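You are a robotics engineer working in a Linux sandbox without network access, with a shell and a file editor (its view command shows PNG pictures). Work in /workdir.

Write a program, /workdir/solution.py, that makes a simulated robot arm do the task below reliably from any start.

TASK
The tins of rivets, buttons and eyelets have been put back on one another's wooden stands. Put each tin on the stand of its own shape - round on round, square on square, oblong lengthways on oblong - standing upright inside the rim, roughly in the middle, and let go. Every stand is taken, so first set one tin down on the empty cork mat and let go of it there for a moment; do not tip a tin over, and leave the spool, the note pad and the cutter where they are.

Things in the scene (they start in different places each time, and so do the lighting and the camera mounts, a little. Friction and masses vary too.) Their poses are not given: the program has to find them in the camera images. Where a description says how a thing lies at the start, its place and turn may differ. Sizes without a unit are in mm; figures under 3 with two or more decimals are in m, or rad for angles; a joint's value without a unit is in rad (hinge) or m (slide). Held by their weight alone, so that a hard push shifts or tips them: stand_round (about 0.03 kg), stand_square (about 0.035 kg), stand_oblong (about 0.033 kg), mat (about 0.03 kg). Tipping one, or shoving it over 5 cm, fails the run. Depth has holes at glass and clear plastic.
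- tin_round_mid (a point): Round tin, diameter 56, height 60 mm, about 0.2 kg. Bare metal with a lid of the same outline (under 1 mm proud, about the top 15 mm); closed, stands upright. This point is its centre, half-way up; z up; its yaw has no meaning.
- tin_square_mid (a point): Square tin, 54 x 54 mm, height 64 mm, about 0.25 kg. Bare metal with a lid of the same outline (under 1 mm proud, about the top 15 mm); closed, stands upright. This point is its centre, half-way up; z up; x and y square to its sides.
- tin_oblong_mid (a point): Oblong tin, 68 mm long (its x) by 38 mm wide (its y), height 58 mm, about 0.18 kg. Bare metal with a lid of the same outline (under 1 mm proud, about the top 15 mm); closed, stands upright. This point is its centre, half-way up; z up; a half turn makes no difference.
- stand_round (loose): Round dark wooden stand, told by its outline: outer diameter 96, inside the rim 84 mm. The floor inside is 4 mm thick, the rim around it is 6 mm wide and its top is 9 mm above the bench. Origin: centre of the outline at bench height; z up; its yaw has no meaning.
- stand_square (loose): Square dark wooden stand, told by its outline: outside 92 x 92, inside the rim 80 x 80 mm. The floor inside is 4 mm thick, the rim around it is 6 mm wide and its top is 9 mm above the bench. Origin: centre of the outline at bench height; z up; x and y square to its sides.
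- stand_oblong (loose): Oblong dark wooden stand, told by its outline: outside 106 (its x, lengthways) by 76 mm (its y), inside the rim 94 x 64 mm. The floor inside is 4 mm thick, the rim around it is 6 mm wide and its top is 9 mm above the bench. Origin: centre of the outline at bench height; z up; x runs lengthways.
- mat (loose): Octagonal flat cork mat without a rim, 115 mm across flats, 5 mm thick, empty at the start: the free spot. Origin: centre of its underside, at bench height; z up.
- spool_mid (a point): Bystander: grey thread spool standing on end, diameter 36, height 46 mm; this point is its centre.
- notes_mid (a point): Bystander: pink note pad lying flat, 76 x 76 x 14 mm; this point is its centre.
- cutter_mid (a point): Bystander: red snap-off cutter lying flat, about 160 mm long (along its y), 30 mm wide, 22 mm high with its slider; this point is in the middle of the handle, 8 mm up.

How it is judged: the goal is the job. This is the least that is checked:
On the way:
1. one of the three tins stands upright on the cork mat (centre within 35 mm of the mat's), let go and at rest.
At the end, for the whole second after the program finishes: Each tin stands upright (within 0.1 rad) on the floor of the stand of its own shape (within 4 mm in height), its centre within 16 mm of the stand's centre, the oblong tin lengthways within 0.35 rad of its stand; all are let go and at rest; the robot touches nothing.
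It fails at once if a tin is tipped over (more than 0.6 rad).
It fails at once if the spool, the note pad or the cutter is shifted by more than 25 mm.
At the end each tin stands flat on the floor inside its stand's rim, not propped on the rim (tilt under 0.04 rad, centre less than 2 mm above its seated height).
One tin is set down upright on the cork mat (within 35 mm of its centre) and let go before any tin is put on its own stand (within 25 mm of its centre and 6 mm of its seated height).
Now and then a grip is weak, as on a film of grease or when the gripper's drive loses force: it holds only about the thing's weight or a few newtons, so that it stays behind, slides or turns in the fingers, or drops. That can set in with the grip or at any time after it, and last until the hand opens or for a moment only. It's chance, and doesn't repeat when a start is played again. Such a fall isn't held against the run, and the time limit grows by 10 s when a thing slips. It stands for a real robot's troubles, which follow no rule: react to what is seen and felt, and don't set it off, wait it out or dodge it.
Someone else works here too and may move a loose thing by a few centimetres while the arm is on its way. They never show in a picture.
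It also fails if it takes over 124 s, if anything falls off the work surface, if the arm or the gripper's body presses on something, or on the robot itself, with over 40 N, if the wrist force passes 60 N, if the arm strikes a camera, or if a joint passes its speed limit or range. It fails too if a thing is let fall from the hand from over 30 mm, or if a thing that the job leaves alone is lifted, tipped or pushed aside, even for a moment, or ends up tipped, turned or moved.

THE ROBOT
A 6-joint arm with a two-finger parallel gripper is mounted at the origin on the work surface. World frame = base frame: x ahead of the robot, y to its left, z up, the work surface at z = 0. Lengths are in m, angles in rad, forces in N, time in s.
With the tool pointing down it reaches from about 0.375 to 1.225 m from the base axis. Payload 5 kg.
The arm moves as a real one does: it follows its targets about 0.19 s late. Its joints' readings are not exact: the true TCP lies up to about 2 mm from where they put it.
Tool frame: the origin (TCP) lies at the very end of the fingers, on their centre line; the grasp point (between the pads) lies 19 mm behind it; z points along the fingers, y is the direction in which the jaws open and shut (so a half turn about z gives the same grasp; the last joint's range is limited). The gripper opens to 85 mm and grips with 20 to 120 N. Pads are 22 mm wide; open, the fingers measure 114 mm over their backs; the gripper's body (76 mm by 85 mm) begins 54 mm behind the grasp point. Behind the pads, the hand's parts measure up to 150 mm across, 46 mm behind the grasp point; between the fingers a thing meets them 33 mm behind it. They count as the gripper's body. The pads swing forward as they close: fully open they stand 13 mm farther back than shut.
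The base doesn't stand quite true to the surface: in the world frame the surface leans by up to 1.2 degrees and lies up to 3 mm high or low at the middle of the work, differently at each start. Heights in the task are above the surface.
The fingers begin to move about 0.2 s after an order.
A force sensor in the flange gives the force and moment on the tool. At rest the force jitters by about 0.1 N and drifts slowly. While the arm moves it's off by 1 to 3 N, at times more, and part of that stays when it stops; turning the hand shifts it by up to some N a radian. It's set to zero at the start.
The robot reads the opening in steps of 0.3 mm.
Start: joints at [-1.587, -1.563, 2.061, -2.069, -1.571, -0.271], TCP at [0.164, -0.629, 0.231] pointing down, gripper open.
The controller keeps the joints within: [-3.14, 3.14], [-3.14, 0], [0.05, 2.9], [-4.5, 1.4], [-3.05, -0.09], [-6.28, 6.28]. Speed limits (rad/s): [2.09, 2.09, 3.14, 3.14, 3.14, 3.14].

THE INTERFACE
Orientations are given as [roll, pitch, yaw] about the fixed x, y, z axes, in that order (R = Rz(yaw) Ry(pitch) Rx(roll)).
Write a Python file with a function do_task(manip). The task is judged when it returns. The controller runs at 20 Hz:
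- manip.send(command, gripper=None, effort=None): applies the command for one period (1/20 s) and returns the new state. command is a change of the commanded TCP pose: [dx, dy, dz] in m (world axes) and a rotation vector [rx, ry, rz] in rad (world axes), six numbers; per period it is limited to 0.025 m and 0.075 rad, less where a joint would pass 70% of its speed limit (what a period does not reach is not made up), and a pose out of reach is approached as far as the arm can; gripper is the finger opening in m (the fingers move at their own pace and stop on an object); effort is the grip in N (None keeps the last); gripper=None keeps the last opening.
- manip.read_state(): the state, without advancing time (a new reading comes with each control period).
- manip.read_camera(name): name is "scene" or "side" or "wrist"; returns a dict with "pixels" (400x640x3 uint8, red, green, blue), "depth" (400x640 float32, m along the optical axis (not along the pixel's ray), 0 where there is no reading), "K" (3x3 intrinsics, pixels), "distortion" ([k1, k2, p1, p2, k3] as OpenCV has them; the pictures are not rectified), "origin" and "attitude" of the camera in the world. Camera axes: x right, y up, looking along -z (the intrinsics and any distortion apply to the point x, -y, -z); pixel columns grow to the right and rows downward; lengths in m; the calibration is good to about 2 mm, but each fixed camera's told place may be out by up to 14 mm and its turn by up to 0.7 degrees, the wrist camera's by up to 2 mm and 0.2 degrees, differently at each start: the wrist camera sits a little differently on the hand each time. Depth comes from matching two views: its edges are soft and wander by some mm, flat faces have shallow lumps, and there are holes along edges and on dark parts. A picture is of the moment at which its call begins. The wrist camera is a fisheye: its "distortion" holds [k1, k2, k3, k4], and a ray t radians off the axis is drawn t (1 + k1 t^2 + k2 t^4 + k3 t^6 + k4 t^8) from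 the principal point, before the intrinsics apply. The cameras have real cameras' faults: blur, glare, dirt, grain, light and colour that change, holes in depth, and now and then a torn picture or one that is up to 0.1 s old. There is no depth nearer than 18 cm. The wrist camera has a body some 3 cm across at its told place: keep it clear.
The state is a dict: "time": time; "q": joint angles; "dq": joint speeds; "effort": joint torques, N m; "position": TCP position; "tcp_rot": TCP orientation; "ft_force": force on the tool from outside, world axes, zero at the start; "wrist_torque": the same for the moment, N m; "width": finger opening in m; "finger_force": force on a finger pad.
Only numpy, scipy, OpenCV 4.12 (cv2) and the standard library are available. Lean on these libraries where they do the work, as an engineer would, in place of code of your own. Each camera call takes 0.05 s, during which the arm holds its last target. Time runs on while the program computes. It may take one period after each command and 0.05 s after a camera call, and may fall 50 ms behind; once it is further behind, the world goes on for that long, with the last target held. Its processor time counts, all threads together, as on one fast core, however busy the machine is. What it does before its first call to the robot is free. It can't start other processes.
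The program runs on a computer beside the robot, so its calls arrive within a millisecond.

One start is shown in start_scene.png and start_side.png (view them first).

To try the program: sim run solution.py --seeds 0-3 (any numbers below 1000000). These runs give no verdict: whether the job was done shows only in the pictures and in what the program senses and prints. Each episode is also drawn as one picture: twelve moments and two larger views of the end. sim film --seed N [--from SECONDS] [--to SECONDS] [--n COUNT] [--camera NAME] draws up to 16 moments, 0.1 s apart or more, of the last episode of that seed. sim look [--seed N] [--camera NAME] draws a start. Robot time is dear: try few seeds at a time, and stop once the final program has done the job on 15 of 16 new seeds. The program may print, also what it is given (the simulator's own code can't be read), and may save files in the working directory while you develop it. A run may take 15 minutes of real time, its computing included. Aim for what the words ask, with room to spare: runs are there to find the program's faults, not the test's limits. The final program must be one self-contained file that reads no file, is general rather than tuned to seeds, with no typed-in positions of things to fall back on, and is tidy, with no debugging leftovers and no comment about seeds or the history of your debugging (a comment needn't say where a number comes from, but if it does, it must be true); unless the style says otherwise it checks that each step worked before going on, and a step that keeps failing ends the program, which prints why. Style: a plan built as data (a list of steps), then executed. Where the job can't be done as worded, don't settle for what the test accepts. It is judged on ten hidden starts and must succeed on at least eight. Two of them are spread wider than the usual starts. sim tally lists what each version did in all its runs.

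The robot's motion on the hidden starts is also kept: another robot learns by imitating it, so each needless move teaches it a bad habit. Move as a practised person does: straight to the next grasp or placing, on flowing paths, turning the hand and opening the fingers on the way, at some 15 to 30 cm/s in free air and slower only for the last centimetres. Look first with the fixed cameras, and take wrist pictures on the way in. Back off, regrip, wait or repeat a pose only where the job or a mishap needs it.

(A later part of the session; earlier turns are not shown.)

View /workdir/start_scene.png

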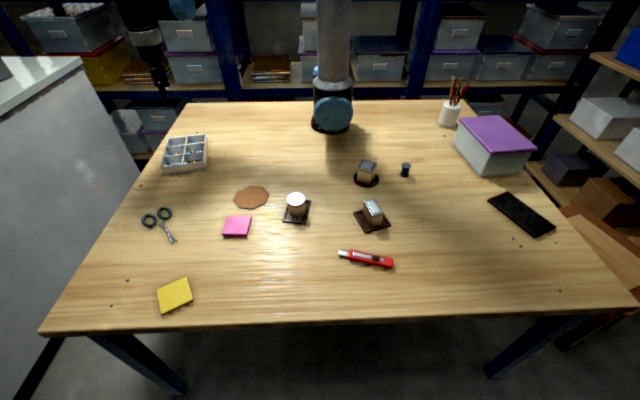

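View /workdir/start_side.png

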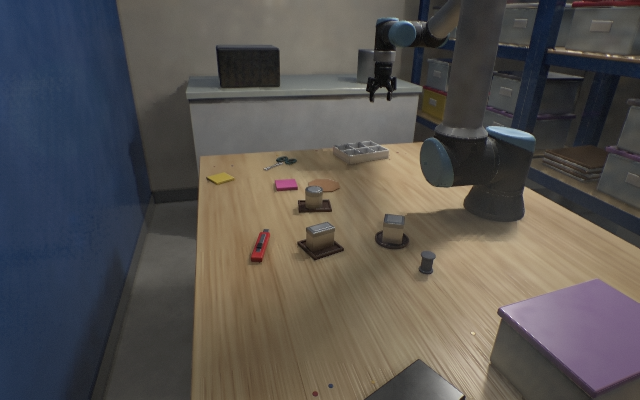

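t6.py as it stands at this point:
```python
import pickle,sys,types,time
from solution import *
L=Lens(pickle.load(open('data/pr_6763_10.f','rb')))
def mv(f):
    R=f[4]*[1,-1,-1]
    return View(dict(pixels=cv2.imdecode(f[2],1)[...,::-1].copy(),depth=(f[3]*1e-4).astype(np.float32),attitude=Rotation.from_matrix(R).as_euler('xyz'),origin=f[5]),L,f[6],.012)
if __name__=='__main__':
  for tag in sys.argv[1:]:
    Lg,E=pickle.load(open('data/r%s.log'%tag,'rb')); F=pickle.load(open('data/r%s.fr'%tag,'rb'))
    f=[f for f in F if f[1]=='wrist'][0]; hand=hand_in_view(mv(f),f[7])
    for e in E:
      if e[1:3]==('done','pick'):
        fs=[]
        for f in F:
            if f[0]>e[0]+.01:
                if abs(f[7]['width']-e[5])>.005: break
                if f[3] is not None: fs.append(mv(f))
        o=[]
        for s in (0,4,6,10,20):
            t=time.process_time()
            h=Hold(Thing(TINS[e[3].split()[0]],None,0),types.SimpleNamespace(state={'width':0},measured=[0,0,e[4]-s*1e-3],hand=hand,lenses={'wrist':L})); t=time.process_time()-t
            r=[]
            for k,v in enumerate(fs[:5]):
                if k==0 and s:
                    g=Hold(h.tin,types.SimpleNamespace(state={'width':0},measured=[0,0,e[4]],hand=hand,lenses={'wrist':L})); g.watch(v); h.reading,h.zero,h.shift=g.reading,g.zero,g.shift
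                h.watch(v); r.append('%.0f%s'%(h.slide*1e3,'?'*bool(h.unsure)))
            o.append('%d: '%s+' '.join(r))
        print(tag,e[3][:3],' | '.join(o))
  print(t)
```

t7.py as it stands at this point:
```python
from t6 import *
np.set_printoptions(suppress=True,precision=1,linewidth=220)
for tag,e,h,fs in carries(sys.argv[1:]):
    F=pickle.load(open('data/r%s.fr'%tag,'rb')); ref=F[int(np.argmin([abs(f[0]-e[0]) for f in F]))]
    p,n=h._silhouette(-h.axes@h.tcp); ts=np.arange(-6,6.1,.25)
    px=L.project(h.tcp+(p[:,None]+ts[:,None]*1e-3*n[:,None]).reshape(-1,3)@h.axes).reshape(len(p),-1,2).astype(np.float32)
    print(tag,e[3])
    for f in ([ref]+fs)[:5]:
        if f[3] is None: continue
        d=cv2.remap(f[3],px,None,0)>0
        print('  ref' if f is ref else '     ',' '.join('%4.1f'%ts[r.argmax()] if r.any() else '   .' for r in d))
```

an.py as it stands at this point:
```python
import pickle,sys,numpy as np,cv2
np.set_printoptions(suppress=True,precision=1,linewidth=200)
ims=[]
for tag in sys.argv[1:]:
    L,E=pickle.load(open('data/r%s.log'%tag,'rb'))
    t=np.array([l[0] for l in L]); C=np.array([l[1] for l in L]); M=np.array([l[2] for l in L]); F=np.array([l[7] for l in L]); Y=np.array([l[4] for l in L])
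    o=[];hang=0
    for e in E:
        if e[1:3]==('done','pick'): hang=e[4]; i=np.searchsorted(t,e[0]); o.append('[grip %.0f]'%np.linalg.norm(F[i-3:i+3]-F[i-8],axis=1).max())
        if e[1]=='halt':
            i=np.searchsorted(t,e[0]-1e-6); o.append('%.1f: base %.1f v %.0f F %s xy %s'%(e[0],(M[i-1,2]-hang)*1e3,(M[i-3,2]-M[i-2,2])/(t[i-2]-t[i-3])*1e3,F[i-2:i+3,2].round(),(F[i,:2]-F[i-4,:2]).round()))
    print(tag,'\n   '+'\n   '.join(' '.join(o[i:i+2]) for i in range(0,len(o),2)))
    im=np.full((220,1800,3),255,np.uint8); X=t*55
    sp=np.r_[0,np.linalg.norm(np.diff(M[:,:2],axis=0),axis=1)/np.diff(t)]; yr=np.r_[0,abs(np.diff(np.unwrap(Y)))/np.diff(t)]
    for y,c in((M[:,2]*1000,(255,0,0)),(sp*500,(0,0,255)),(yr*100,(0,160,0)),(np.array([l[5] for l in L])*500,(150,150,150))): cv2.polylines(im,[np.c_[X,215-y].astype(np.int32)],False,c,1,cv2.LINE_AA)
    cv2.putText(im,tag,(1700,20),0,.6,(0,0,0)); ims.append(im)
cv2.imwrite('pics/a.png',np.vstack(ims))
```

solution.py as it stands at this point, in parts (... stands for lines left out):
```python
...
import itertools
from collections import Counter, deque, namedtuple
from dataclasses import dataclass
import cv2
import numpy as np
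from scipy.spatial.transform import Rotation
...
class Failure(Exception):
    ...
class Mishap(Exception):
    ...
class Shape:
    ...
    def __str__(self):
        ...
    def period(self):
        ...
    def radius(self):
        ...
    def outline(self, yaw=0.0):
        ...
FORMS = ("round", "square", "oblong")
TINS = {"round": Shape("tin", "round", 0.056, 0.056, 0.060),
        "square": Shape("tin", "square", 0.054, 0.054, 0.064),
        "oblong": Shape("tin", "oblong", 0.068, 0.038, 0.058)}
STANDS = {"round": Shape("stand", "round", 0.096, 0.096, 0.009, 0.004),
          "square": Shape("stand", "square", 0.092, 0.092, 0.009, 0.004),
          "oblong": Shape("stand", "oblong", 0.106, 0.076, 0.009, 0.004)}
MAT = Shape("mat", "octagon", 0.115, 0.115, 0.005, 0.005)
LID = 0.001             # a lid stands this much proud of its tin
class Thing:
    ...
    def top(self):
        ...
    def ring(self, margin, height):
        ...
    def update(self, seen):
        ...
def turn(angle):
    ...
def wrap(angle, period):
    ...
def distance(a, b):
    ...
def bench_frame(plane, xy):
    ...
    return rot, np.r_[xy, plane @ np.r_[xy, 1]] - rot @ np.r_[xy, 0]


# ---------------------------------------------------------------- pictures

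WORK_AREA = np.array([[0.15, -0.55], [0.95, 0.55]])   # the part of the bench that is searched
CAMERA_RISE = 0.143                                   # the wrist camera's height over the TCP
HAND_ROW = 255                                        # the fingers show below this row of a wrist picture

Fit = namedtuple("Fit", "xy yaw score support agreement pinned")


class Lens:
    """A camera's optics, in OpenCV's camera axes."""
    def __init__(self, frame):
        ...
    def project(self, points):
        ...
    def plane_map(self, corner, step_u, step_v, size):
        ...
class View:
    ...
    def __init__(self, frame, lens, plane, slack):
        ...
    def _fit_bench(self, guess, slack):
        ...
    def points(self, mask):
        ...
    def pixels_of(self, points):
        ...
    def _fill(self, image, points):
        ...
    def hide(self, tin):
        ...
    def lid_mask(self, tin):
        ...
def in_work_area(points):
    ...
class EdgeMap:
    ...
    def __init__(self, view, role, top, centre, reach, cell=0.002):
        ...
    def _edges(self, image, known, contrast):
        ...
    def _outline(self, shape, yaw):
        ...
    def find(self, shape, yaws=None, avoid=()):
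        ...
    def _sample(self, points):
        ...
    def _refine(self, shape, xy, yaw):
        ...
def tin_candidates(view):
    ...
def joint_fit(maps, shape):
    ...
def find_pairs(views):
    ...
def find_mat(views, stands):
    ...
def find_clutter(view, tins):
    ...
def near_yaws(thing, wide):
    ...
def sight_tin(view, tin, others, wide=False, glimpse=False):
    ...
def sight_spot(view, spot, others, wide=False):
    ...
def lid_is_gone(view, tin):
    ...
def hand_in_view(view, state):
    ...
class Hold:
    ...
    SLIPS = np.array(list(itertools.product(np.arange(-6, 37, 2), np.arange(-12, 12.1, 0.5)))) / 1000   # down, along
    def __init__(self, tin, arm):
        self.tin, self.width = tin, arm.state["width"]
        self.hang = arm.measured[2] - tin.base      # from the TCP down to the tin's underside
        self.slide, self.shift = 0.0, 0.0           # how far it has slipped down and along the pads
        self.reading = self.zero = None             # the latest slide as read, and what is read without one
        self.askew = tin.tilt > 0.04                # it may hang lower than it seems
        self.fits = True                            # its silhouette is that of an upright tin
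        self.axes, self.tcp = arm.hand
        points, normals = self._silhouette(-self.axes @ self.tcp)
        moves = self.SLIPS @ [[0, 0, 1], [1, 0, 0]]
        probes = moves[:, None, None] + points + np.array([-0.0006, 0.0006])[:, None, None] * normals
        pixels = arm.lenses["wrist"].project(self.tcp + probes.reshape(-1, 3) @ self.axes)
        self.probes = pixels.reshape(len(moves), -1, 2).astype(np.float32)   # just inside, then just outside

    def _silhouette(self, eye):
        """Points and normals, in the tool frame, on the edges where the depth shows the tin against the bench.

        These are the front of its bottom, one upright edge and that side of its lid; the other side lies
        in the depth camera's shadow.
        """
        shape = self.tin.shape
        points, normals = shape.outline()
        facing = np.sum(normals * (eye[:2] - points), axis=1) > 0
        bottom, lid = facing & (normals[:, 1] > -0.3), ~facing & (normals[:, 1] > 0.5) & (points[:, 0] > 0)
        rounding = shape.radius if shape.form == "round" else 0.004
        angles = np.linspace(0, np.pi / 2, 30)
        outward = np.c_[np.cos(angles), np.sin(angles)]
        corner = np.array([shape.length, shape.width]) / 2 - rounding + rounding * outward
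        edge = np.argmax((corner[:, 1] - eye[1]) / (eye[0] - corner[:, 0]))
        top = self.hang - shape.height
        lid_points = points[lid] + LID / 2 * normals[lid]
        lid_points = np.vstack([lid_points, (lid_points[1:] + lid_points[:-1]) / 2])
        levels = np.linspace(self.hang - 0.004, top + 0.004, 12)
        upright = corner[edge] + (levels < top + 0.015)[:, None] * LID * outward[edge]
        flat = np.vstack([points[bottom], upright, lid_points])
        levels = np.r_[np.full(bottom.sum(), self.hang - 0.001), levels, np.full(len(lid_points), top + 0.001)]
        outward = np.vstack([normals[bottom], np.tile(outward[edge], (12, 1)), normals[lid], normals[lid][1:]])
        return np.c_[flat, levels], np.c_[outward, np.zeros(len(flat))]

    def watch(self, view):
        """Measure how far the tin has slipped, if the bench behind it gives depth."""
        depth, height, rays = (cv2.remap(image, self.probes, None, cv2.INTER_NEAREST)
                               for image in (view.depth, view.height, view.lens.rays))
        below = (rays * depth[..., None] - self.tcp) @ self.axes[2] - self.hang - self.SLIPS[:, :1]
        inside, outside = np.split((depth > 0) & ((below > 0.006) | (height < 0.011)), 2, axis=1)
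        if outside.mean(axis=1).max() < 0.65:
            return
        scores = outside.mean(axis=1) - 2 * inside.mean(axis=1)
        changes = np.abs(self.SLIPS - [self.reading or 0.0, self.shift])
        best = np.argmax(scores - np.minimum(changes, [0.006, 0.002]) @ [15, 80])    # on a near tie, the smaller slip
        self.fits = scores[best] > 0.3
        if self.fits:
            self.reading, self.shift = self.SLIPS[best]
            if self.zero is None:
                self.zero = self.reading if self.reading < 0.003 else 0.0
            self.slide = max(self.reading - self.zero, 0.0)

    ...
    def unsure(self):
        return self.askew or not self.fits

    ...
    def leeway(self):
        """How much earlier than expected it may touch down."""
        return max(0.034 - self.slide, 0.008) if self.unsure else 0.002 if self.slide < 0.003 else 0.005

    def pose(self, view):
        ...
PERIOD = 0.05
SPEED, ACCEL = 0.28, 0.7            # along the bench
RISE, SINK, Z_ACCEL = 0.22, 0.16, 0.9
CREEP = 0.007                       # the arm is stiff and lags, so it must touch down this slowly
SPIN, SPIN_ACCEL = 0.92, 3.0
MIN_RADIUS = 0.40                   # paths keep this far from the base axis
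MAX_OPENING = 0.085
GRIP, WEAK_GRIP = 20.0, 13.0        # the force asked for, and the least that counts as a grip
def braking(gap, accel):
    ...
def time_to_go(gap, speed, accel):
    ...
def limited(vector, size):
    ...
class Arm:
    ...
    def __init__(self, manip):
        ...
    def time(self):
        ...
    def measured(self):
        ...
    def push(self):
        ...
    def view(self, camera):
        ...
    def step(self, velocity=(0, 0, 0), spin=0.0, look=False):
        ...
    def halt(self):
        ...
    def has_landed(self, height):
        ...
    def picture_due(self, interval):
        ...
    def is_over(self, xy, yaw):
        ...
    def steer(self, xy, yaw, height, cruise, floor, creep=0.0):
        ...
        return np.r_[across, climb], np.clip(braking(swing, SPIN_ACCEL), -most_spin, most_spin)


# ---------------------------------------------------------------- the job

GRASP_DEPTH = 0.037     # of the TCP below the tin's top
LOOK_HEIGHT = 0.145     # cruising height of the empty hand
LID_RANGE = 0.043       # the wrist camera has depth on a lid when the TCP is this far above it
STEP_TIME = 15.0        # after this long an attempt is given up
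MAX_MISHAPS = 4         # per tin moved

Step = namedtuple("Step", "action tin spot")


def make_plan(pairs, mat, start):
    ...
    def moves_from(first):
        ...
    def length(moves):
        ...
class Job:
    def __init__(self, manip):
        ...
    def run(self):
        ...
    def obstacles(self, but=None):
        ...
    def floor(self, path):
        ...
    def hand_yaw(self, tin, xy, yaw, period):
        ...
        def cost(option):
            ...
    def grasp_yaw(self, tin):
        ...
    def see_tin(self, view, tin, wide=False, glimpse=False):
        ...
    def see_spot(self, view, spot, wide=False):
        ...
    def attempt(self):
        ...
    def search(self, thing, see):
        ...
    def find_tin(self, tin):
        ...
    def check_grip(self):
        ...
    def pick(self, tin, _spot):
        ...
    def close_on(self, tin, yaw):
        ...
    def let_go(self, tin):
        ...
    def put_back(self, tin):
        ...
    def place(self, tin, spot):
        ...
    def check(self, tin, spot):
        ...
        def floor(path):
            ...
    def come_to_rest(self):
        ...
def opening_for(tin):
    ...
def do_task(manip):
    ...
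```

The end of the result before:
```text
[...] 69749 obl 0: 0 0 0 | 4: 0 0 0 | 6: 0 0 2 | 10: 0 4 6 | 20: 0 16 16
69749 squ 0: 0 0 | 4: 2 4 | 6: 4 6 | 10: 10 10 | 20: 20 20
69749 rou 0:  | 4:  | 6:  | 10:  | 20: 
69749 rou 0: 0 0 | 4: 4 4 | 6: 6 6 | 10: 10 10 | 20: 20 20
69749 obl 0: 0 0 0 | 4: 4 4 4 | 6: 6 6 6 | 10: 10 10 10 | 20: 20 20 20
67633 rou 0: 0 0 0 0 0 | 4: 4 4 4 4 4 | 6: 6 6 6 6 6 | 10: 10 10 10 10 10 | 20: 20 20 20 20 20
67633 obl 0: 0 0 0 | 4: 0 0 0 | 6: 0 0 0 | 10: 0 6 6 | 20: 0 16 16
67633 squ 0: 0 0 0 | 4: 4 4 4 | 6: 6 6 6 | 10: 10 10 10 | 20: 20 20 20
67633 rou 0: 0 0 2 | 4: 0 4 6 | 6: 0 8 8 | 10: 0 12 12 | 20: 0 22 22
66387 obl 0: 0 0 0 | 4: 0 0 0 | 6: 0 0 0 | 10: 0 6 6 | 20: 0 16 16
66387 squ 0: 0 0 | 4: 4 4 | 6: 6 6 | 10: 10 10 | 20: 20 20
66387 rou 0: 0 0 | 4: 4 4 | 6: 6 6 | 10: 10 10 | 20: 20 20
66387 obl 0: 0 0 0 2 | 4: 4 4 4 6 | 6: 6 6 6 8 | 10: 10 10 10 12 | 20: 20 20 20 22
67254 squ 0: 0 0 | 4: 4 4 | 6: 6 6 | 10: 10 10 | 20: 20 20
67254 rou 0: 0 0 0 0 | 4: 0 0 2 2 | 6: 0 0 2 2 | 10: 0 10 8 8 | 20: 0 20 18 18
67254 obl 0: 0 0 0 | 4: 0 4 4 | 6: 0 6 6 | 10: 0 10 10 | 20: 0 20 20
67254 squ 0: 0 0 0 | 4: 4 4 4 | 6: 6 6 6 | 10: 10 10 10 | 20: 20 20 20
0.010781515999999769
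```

```bash
cd /workdir; cat > t7.py <<'E'
from t6 import *
np.set_printoptions(suppress=True,precision=1,linewidth=240)
R={};Z={}
for tag in sys.argv[1:]:
    Lg,E=pickle.load(open('data/r%s.log'%tag,'rb')); F=pickle.load(open('data/r%s.fr'%tag,'rb'))
    f=[f for f in F if f[1]=='wrist'][0]; hand=hand_in_view(mv(f),f[7])
    for e in E:
      if e[1:3]==('done','pick'):
        h=Hold(Thing(TINS[e[3].split()[0]],None,0),types.SimpleNamespace(state={'width':0},measured=[0,0,e[4]],hand=hand,lenses={'wrist':L}))
        p,n=h._silhouette(-h.axes@h.tcp); ts=np.arange(-4,4.1,.1)
        px=L.project(h.tcp+(p[:,None]+ts[:,None]*1e-3*n[:,None]).reshape(-1,3)@h.axes).reshape(len(p),-1,2).astype(np.float32)
        rs=[]
        for f in F:
            if f[0]>e[0]+.01:
                if abs(f[7]['width']-e[5])>.005: break
                if f[3] is None: continue
                h.watch(mv(f))
                if not h.fits: print('nofit',tag,f[0],f[7]['position'],[ts[r.argmax()].round(1).item() if r.any() else 9 for r in cv2.remap(f[3],px,None,0)>0])
                if f[7]['position'][2]>.06: rs.append([ts[r.argmax()] if r.any() else 9 for r in cv2.remap(f[3],px,None,0)>0])
        if rs: R.setdefault(e[3],[]).append(np.median(rs,0)); Z.setdefault(e[3],[]).append((round(h.zero*1e3),round(h.shift*1e3,1).item()))
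for k in R:
    print(k,Z[k]); m=max(set(map(len,R[k])),key=list(map(len,R[k])).count); A=np.array([r for r in R[k] if len(r)==m]); print(A[:7]); print(np.median(A,0))
E
python3 t7.py 71470 69095 70339 69477 69460 69749 67633 66387 67254
```

```text
nofit 70339 19.0833 [ 0.6 -0.   0.1] [-0.1, -0.2, -0.4, -0.1, -0.2, 0.1, 0.4, 0.9, 0.2, 0.0, 0.1, 0.0, 3.6, 2.5, 0.0, -0.1, 0.9, 0.9, 0.7, 9, 9, 9, 9, 9, 9, 9, 9, 9, 9, 9, 9, 9]
oblong tin [(0, -0.5), (2, -1.0), (-4, 0.0), (-4, -0.5), (-4, 0.0), (-4, 0.0), (0, -0.5), (0, -0.5), (0, -0.5), (-2, 0.0), (-4, 0.0), (-2, -0.5), (-4, 0.0), (-4, -0.5), (0, 0.5)]
[[-0.6 -0.8 -0.6  0.9 -0.6  0.5  4.4  4.2  4.4  4.4  4.2 -0.4  0.2  0.4  0.4  0.5  0.1  0.3  0.4  0.3  0.4  0.3  0.4  0.9 -0.  -0.3  2.3  9.   9.   9.  -0.3 -0.4  9.   9.   9. ]
 [-0.6 -0.6 -0.6 -0.6 -0.6 -0.8 -0.6 -0.5 -0.3 -0.3 -0.7 -1.1 -0.4 -0.5  0.  -0.2 -0.5  0.2 -0.2 -0.1 -0.4 -0.1  0.1  0.1 -1.  -0.9  1.9  9.   9.   9.  -0.9 -1.   9.   9.   9. ]
 [-1.3 -1.3 -0.8 -1.  -1.  -1.  -1.6 -1.4 -1.3 -1.5 -1.3 -1.3 -0.4 -0.  -0.2 -0.1  0.1 -0.1 -0.2 -0.1  0.  -0.6  0.2  0.1 -0.   0.1  1.8  9.   9.   9.   0.1  0.1  9.   9.   9. ]
 [-1.7 -1.3 -1.3 -1.2 -1.2 -1.6 -1.2 -1.2 -1.6 -1.6 -1.5 -1.5 -0.5 -0.5 -0.4 -0.2 -0.5 -0.1 -0.2 -0.6 -0.4 -1.   0.1 -0.1  0.1  0.2  2.   9.   9.   9.   0.2  0.   9.   9.   9. ]
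 [-1.  -0.8 -1.  -1.  -1.  -1.  -0.8 -0.9 -1.1 -1.1 -0.7 -1.1  0.2  0.2  0.2 -0.1  0.1  0.1  0.3 -0.1  0.4 -0.1  0.5  0.6  0.1 -0.1  6.5  9.   9.   9.   0.1  0.   9.   9.   9. ]
 [-1.3 -0.8 -1.2 -0.8 -0.8 -0.9 -0.8 -0.7 -0.7 -0.7 -1.1 -1.1  0.2  0.2  0.2 -0.1  0.4 -0.1  0.4  0.3  0.1  0.2  0.3  0.7 -0.2 -0.1  3.6  9.   9.   9.   0.2  0.   9.   9.   9. ]
 [-0.7 -0.7 -0.6 -0.6 -0.6 -0.6 -0.6 -0.6 -0.3 -0.9 -1.1 -1.1  0.1  0.1  0.1  0.2  0.  -0.1  0.   0.2  0.   0.1  0.4  0.5  0.2 -0.1  3.6  9.   9.   9.  -0.1  0.6  9.   9.   9. ]]
[-1.  -0.8 -0.8 -0.8 -0.8 -0.8 -0.8 -0.8 -0.7 -0.7 -1.1 -1.1  0.2  0.2  0.1  0.2  0.1  0.1  0.3 -0.1  0.1 -0.1  0.4  0.4  0.  -0.1  3.5  9.   9.   9.  -0.1  0.1  9.   9.   9. ]
square tin [(-2, 0.0), (-2, 0.5), (-2, 1.0), (-2, 0.0), (-2, 0.0), (-2, 0.0), (-2, -1.0), (-4, -0.5), (-2, -1.0), (-2, 0.0)]
[[-0.8 -1.  -0.8 -1.  -0.7 -1.  -0.8 -0.7 -1.  -0.7 -0.9 -0.9  0.4  0.1  0.5  0.4  0.3  0.2  0.5  0.1  0.3 -0.   0.3  0.2 -0.5 -0.2  9.   9.   9.   9.  -0.5  2.9  9.   9.   9. ]
 [-0.4 -0.4 -0.4 -0.2 -0.4 -0.1 -0.1 -0.1 -0.5 -0.3 -0.5  0.   0.4  0.5  0.6  0.3  0.5  0.6  0.5  0.4  0.5  0.2  0.5  0.5 -0.4 -0.4  9.   9.   9.   9.  -0.1  2.2  9.   9.   9. ]
 [-0.2 -0.6 -0.2 -0.6 -0.6 -0.6 -0.6 -0.6 -0.5 -0.1 -0.5  0.   1.1  0.7  0.5  0.8  0.5  0.7  0.9  1.   0.9  0.4  0.7  0.9 -0.1  1.3  9.   9.   9.   9.  -0.1  9.   9.   9.   9. ]
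 [-0.9 -0.9 -0.9 -0.8 -0.6 -0.8 -0.8 -0.6 -0.8 -1.  -0.5 -1.   0.3  0.2  0.3  0.4  0.   0.4  0.3  0.4  0.5 -0.2  0.3  0.3 -0.2  2.   9.   9.   9.   9.  -0.2  9.   9.   9.   9. ]
 [-0.8 -1.1 -0.6 -0.8 -0.8 -1.  -0.8 -0.1 -1.  -1.  -0.9 -1.1  0.  -0.1  0.  -0.1 -0.3 -0.2  0.2 -0.3  0.1 -0.6  0.   0.2 -0.6  2.8  9.   9.   9.   9.  -0.6  9.   9.   9.   9. ]
 [-0.8 -0.8 -0.8 -1.1 -0.6 -0.8 -1.  -0.8 -0.7 -0.5 -1.  -0.7  0.4  0.2  0.3  0.5  0.3  0.6  0.1  0.5  0.3 -0.1  0.3  0.3 -0.2  0.8  9.   9.   9.   9.  -0.2  9.   9.   9.   9. ]
 [-0.8 -1.1 -1.5  0.3 -1.2 -1.  -1.2 -1.2  0.6 -1.2 -1.4 -1.1 -0.4 -0.4 -0.3 -0.7 -0.5 -0.1 -0.6  0.4  0.6 -1.1 -0.4 -0.4 -0.7  0.9  9.   9.   9.   9.  -0.8  6.5  9.   9.   9. ]]
[-0.8 -0.9 -0.8 -0.7 -0.6 -0.9 -0.8 -0.7 -0.8 -0.9 -0.9 -0.9  0.3  0.2  0.3  0.3  0.1  0.2  0.2  0.3  0.3 -0.1  0.2  0.2 -0.4  0.9  9.   9.   9.   9.  -0.3  7.7  9.   9.   9. ]
round tin [(0, 0.0), (0, -0.5), (0, 0.0), (0, 0.0), (-2, 0.0), (0, 0.0), (0, 0.0), (-2, 0.0), (0, -1.0), (-2, -0.5), (0, 0.0)]
[[ 0.4 -0.2 -0.2 -0.1 -0.2 -0.1  0.   0.9  0.2 -0.4 -0.2  0.4  0.2 -0.2 -0.3  0.3  0.9  0.8 -0.3  2.6  3.8  9.   9.   9.   9.   9.   9.   9.   9.   9.   9.   9. ]
 [-0.9 -0.2 -0.8 -1.  -0.2 -0.4 -0.2  0.1 -0.2  0.  -0.3  0.2 -0.4  0.  -0.4 -0.2  0.   0.5 -0.2  2.7  3.   3.5  9.   9.   9.   9.   9.   9.   9.   9.   9.   9. ]
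 [-0.1  0.6 -0.4  0.4 -0.2  0.1  0.3  0.9  0.2  0.   0.1  0.   0.2  0.2  0.3  0.3  0.9  0.9  0.7  9.   9.   9.   9.   9.   9.   9.   9.   9.   9.   9.   9.   9. ]
 [ 0.  -0.2  0.1 -0.4 -0.6  0.2 -0.2  0.9  0.2  0.   0.2  0.1 -0.2  0.2  0.   0.3  0.6  0.9  2.3  9.   9.   9.   9.   9.   9.   9.   9.   9.   9.   9.   9.   9. ]
 [-0.4 -0.8 -0.4 -0.5 -0.7 -0.2 -0.7  0.5 -0.2 -0.4 -0.1 -0.2 -0.4 -0.3 -0.4 -0.2 -0.   0.8  3.2  9.   9.   9.   9.   9.   9.   9.   9.   9.   9.   9.   9.   9. ]
 [-0.2 -0.2 -0.1  0.3  0.1 -0.4 -0.1  1.  -0.2  0.2  0.2  0.1  0.   0.   0.2 -0.2  0.4  0.9  3.3  9.   9.   9.   9.   9.   9.   9.   9.   9.   9.   9.   9.   9. ]
 [-0.4 -0.  -0.4  0.  -0.5 -0.1  0.2  0.5 -0.2 -0.5 -0.  -0.  -0.2 -0.  -0.   0.1  0.8  0.5 -0.1  3.8  9.   9.   9.   9.   9.   9.   9.   9.   9.   9.   9.   9. ]]
[-0.3 -0.2 -0.4 -0.2 -0.3 -0.1 -0.2  0.7 -0.2 -0.1 -0.1  0.1 -0.1 -0.  -0.2  0.1  0.5  0.8  0.5  6.4  9.   9.   9.   9.   9.   9.   9.   9.   9.   9.   9.   9. ]
```

```bash
cd /workdir; python3 - <<'E'
s=open('solution.py').read()
def rep(a,b,n=1):
    global s
    assert s.count(a)>=1,a
    s=s.replace(a,b)
rep('''        rounding = shape.radius if shape.form == "round" else 0.004
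''','''        rounding, bevel = (shape.radius, 0.0015) if shape.form == "round" else (0.004, 0.004)
''')
rep("self.hang - 0.001), levels","self.hang - bevel), levels")
rep("        self.fits = True                            # its silhouette is that of an upright tin\n","        self.misfits = 0                            # pictures in a row that did not show it upright\n")
rep('''        self.fits = scores[best] > 0.3
        if self.fits:
''','''        self.misfits = 0 if scores[best] > 0.25 else self.misfits + 1
        if not self.misfits:
''')
rep("self.askew or not self.fits","self.askew or self.misfits > 1")
rep('''        if outside.mean(axis=1).max() < 0.65:
''','''        if view.origin[2] - CAMERA_RISE < BENCH_RANGE or outside.mean(axis=1).max() < 0.65:
''')
rep('''        return max(0.034 - self.slide, 0.008) if self.unsure else 0.002 if self.slide < 0.003 else 0.005
''','''        if self.unsure:
            return max(0.034 - self.slide, 0.008)
        return 0.002 if max(self.slide, abs(self.shift)) < 0.003 else 0.005
''')
rep("LID_RANGE = 0.043       # the wrist camera has depth on a lid when the TCP is this far above it\n","")
rep("HAND_ROW = 255 ","LID_RANGE = 0.043                                     # it has depth on a lid with the TCP this far above,\nBENCH_RANGE = 0.052                                   # and on the bench round a held tin from this height\nHAND_ROW = 255 ")
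open('solution.py','w').write(s)
E
OMP_NUM_THREADS=1 python3 t6.py 71470 69095 70339 69477 69460 69749 67633 66387 67254 | cut -c1-90; sed -i 's/if not h.fits/if h.misfits/' t7.py; rm data/r7*.fr data/r6*.fr; cat solution.py tail.py > dev.py; sim run dev.py --seeds 10-17 | grep -v drawn | tee out.txt;  python3 an.py $(grep -o 'tag [0-9]*' out.txt | cut -c5-) | head -20
```

View /workdir/pics/a.png

```text
71470 obl 0: 0 0 0 | 4: 4 4 4 | 6: 6 6 6 | 10: 10 10 10 | 20: 20 20 20
71470 squ 0: 0 0 0 0 0 | 4: 4 4 4 4 4 | 6: 6 6 6 6 6 | 10: 10 10 10 10 10 | 20: 20 20 20 2
71470 rou 0: 0 0 0 0 | 4: 2 2 2 2 | 6: 4 4 4 4 | 10: 8 8 8 8 | 20: 18 18 18 18
71470 obl 0: 0 0 0 0 0 | 4: 4 4 4 4 4 | 6: 6 6 6 6 6 | 10: 10 10 10 10 10 | 20: 20 20 20 2
69095 obl 0: 0 0 0 | 4: 0 4 4 | 6: 0 6 6 | 10: 0 10 10 | 20: 0 20 20
69095 squ 0: 0 0 0 | 4: 4 4 4 | 6: 6 6 6 | 10: 10 10 10 | 20: 20 20 20
69095 rou 0: 0 0 0 0 | 4: 0 0 0 0 | 6: 0 4 4 4 | 10: 0 8 8 8 | 20: 0 18 18 18
69095 obl 0: 0 0 0 0 | 4: 0 4 4 4 | 6: 0 6 6 6 | 10: 0 10 10 10 | 20: 0 20 20 20
70339 obl 0: 0 0 0 | 4: 0 4 4 | 6: 0 6 6 | 10: 0 10 10 | 20: 0 20 20
70339 squ 0: 0 0 0 | 4: 0 4 4 | 6: 0 6 6 | 10: 0 10 10 | 20: 0 20 20
70339 rou 0: 0 0 2 | 4: 0 4 6 | 6: 0 10 10 | 10: 0 14 14 | 20: 0 24 24
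70339 obl 0: 0 0 0 0 | 4: 0 4 4 4 | 6: 0 6 6 6 | 10: 0 10 10 10 | 20: 0 20 20 20
69477 obl 0: 0 0 0 | 4: 0 4 4 | 6: 0 6 6 | 10: 0 10 10 | 20: 0 20 20
69477 squ 0: 0 0 0 | 4: 0 4 4 | 6: 0 6 6 | 10: 0 10 10 | 20: 0 20 20
69477 rou 0: 0 0 0 0 | 4: 0 4 4 4 | 6: 0 6 6 6 | 10: 0 10 10 10 | 20: 0 20 20 20
69477 obl 0: 0 0 0 0 | 4: 0 4 4 4 | 6: 0 6 6 6 | 10: 0 10 10 10 | 20: 0 20 20 20
69460 rou 0: 0 0 0 0 | 4: 4 4 4 4 | 6: 6 6 6 6 | 10: 10 10 10 10 | 20: 20 20 20 20
69460 obl 0: 0 0 0 | 4: 4 4 4 | 6: 6 6 6 | 10: 10 10 10 | 20: 20 20 20
69460 squ 0: 0 0 | 4: 2 4 | 6: 4 6 | 10: 8 10 | 20: 18 20
69460 rou 0: 0 0 0 | 4: 0 4 4 | 6: 0 8 8 | 10: 0 12 12 | 20: 0 22 22
69749 obl 0: 0 0 0 | 4: 0 4 4 | 6: 0 6 6 | 10: 0 10 10 | 20: 0 20 20
69749 squ 0: 0 0 | 4: 4 4 | 6: 6 6 | 10: 10 10 | 20: 20 20
69749 rou 0:  | 4:  | 6:  | 10:  | 20: 
69749 rou 0: 0 0 | 4: 2 2 | 6: 8 8 | 10: 12 12 | 20: 22 22
69749 obl 0: 0 0 0 | 4: 4 4 4 | 6: 6 6 6 | 10: 10 10 10 | 20: 20 20 20
67633 rou 0: 0 2 2 4 4 | 4: 4 6 6 8 8 | 6: 6 8 8 10 10 | 10: 10 12 12 14 14 | 20: 20 22 22
67633 obl 0: 0 0 0 | 4: 0 6 6 | 6: 0 8 8 | 10: 0 12 12 | 20: 0 22 22
67633 squ 0: 0 0 0 | 4: 0 6 6 | 6: 0 8 8 | 10: 0 12 12 | 20: 0 22 22
67633 rou 0: 0 0 0 | 4: 0 4 4 | 6: 0 6 6 | 10: 0 10 10 | 20: 0 20 20
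66387 obl 0: 0 0 0 | 4: 0 4 4 | 6: 0 6 6 | 10: 0 10 10 | 20: 0 20 20
66387 squ 0: 0 2 | 4: 2 6 | 6: 4 8 | 10: 10 12 | 20: 20 22
66387 rou 0: 0 0 | 4: 4 4 | 6: 6 6 | 10: 10 10 | 20: 20 20
66387 obl 0: 0 0 0 0 | 4: 4 2 2 2 | 6: 6 4 4 4 | 10: 10 8 8 8 | 20: 20 18 18 18
67254 squ 0: 0 0 | 4: 0 4 | 6: 0 6 | 10: 0 10 | 20: 0 20
67254 rou 0: 0 0 0 0 | 4: 0 0 0 0 | 6: 0 4 4 4 | 10: 0 10 10 10 | 20: 0 20 20 20
67254 obl 0: 0 0 0 | 4: 0 6 4 | 6: 0 8 6 | 10: 0 12 10 | 20: 0 22 20
67254 squ 0: 0 0 0 | 4: 4 4 4 | 6: 6 6 6 | 10: 10 10 10 | 20: 20 20 20
0.011220262000000147
seed 10: ran (30.47 s, 0.32 s of it while the program computed)
  peaks (forces smoothed over 0.04 s; joint_speed as a share of its limit): {'wrist_N': 18.11, 'joint_speed': 0.43}
  printed:
    8.2 round tin on mat off 0.8 yaw 0.00 base 4.8 tilt 0.002
    11.0 s, place oblong tin: it slipped out of the fingers
    17.8 oblong tin on oblong stand off 0.6 yaw 0.01 base 4.0 tilt 0.003
    23.1 square tin on square stand off 0.9 yaw -0.01 base 4.1 tilt 0.006
    29.0 round tin on round stand off 1.0 yaw 0.00 base 3.9 tilt 0.003
    Each tin stands on its own stand.
    tag 68718 jumps [(1.9, 'round tin', [-3.0, -18.0])] slides [(14.0, False, 4, -1.0), (14.4, False, 4, -1.0), (14.8, False, 4, -1.0), (15.4, False, 4, -1.0), (15.6, False, 4, -1.0)]
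seed 11: ran (27.08 s, 0.28 s of it while the program computed)
  peaks (forces smoothed over 0.04 s; joint_speed as a share of its limit): {'wrist_N': 19.39, 'joint_speed': 0.42}
  printed:
    8.1 oblong tin on mat off 1.1 yaw 0.00 base 4.6 tilt 0.004
    14.3 square tin on square stand off 1.5 yaw -0.01 base 3.7 tilt 0.007
    19.4 round tin on round stand off 0.6 yaw 0.00 base 3.5 tilt 0.001
    25.7 oblong tin on oblong stand off 2.0 yaw 0.00 base 3.7 tilt 0.008
    Each tin stands on its own stand.
    tag 69466 jumps [] slides [(3.7, False, 4, -1.0), (4.1, False, 4, -1.0), (4.5, False, 4, -1.0), (4.9, False, 4, -1.0), (5.1, False, 4, -1.0), (5.3, False, 4, -1.0), (5.5, False, 4, -1.0), (5.7, False, 4, -1.0), (21.8, False, 4, 0.5), (22.2, False, 4, 0.5), (22.6, False, 4, 0.5), (22.8, False, 4, 0.5), (23.0, False, 4, 0.5), (23.2, False, 4, 0.5)]
seed 12: ran (29.52 s, 0.27 s of it while the program computed)
  peaks (forces smoothed over 0.04 s; joint_speed as a share of its limit): {'wrist_N': 20.46, 'joint_speed': 0.33}
  printed:
    6.9 oblong tin on mat off 0.2 yaw 0.00 base 5.1 tilt 0.002
    10.2 s, place square tin: the grip faded
    12.1 s, place square tin: the grip faded
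    16.0 square tin on square stand off 0.3 yaw -0.01 base 4.1 tilt 0.002
    22.1 round tin on round stand off 0.7 yaw 0.00 base 3.8 tilt 0.005
    28.1 oblong tin on oblong stand off 0.9 yaw -0.01 base 4.1 tilt 0.007
    Each tin stands on its own stand.
    tag 71205 jumps [] slides []
seed 13: ran (26.09 s, 0.24 s of it while the program computed)
  peaks (forces smoothed over 0.04 s; joint_speed as a share of its limit): {'wrist_N': 18.98, 'joint_speed': 0.48}; upsets: ['mat was moved 32 mm at 5.2 s']
  printed:
    8.3 square tin on mat off 1.0 yaw 0.00 base 5.2 tilt 0.006
    14.0 round tin on round stand off 1.5 yaw 0.00 base 4.0 tilt 0.003
    19.2 oblong tin on oblong stand off 2.0 yaw 0.01 base 4.2 tilt 0.004
    24.7 square tin on square stand off 1.6 yaw 0.01 base 4.3 tilt 0.004
    Each tin stands on its own stand.
    tag 68894 jumps [(5.9, 'mat', [-21.0, -27.0])] slides []
seed 14: ran (26.82 s, 0.37 s of it while the program computed)
  peaks (forces smoothed over 0.04 s; joint_speed as a share of its limit): {'wrist_N': 13.87, 'joint_speed': 0.49}
  printed:
    8.9 round tin on mat off 0.9 yaw 0.00 base 5.1 tilt 0.009
    15.1 oblong tin on oblong stand off 1.5 yaw 0.00 base 4.2 tilt 0.007
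    19.9 square tin on square stand off 1.2 yaw -0.01 base 4.3 tilt 0.007
    25.4 round tin on round stand off 1.0 yaw 0.00 base 4.0 tilt 0.006
    Each tin stands on its own stand.
    tag 69418 jumps [] slides []
seed 15: ran (30.68 s, 0.28 s of it while the program computed)
  peaks (forces smoothed over 0.04 s; joint_speed as a share of its limit): {'wrist_N': 16.64, 'joint_speed': 0.43}
  printed:
    4.6 s, place oblong tin: the grip faded
    5.6 s, place oblong tin: it slipped out of the fingers
    12.4 oblong tin on mat off 0.8 yaw 0.00 base 5.0 tilt 0.004
    18.2 square tin on square stand off 0.9 yaw 0.00 base 4.0 tilt 0.003
    23.5 round tin on round stand off 0.6 yaw 0.00 base 3.8 tilt 0.000
    29.2 oblong tin on oblong stand off 0.3 yaw 0.01 base 4.0 tilt 0.008
    Each tin stands on its own stand.
    tag 67437 jumps [] slides []
seed 16: stopped at 9.97 s: the force at the wrist passed 60 N (9.97 s, 0.29 s of it while the program computed)
  peaks (forces smoothed over 0.04 s; joint_speed as a share of its limit): {'wrist_N': 64.17, 'joint_speed': 0.48}; upsets: ['mat was moved 20 mm at 2.4 s']
  printed:
    6.8 round tin on mat off 0.3 yaw 0.00 base 5.2 tilt 0.004
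    9.9 s, place oblong tin: it slipped out of the fingers
    tag 67560 jumps [] slides []
seed 17: ran (27.73 s, 0.43 s of it while the program computed)
  peaks (forces smoothed over 0.04 s; joint_speed as a share of its limit): {'wrist_N': 14.27, 'joint_speed': 0.36}
  printed:
    5.2 s, place round tin: the grip faded
    9.1 round tin on mat off 0.6 yaw 0.00 base 4.7 tilt 0.003
    14.4 oblong tin on oblong stand off 1.1 yaw -0.00 base 3.9 tilt 0.005
    20.4 square tin on square stand off 0.6 yaw -0.01 base 3.9 tilt 0.006
    26.3 round tin on round stand off 1.1 yaw 0.00 base 3.7 tilt 0.006
    Each tin stands on its own stand.
    tag 69842 jumps [(9.5, 'square stand', [1.0, -42.0]), (9.7, 'square stand', [-4.0, 41.0])] slides []
8 run
68718 
   [grip 13] 7.2: base 5.0 v 7 F [-2.  7. 12. 11.  2.] xy [-4. -1.]
   [grip 14] [grip 11]
   16.9: base 6.7 v 7 F [-1.  7. 13. 11.  2.] xy [-1.  2.] [grip 10]
   22.2: base 4.1 v 7 F [-2. 13. 20. 16.  2.] xy [-4.  1.] [grip 12]
   28.0: base 3.9 v 7 F [-2.  8. 12. 10.  2.] xy [-3.  1.]
69466 
   [grip 17] 7.2: base 7.6 v 7 F [-2.  3. 11. 10.  1.] xy [-6. -0.]
   [grip 15] 13.3: base 3.7 v 7 F [-2. 10. 20. 18.  2.] xy [-2.  4.]
   [grip 11] 18.4: base 3.7 v 7 F [-1. 10. 18. 16.  3.] xy [-5.  1.]
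   [grip 12] 24.7: base 6.3 v 7 F [-2. 13. 20. 18.  3.] xy [-5.  3.]
71205 
   [grip 13] 5.9: base 5.2 v 7 F [-2. 12. 18. 16.  3.] xy [-7.  3.]
   [grip 13] 9.1: base 13.4 v -18 F [-3. -3. -1.  4.  2.] xy [ 4. -1.]
   9.9: base 5.0 v 8 F [ 2.  2.  2.  1. -0.] xy [-0. -0.] [grip 7]
   11.0: base 13.6 v -20 F [-3. -3.  0.  4.  2.] xy [3. 0.] 11.8: base 5.0 v 8 F [ 2.  2.  2.  1. -0.] xy [-0. -0.]
   [grip 6] 15.0: base 4.2 v 7 F [-2. 14. 22. 18.  2.] xy [-6.  4.]
   [grip 8] 21.2: base 3.9 v 7 F [-1. 11. 18. 16.  3.] xy [-5.  1.]
   [grip 11] 27.2: base 4.0 v 7 F [-2.  9. 12.  9.  1.] xy [-3.  0.]
68894
```

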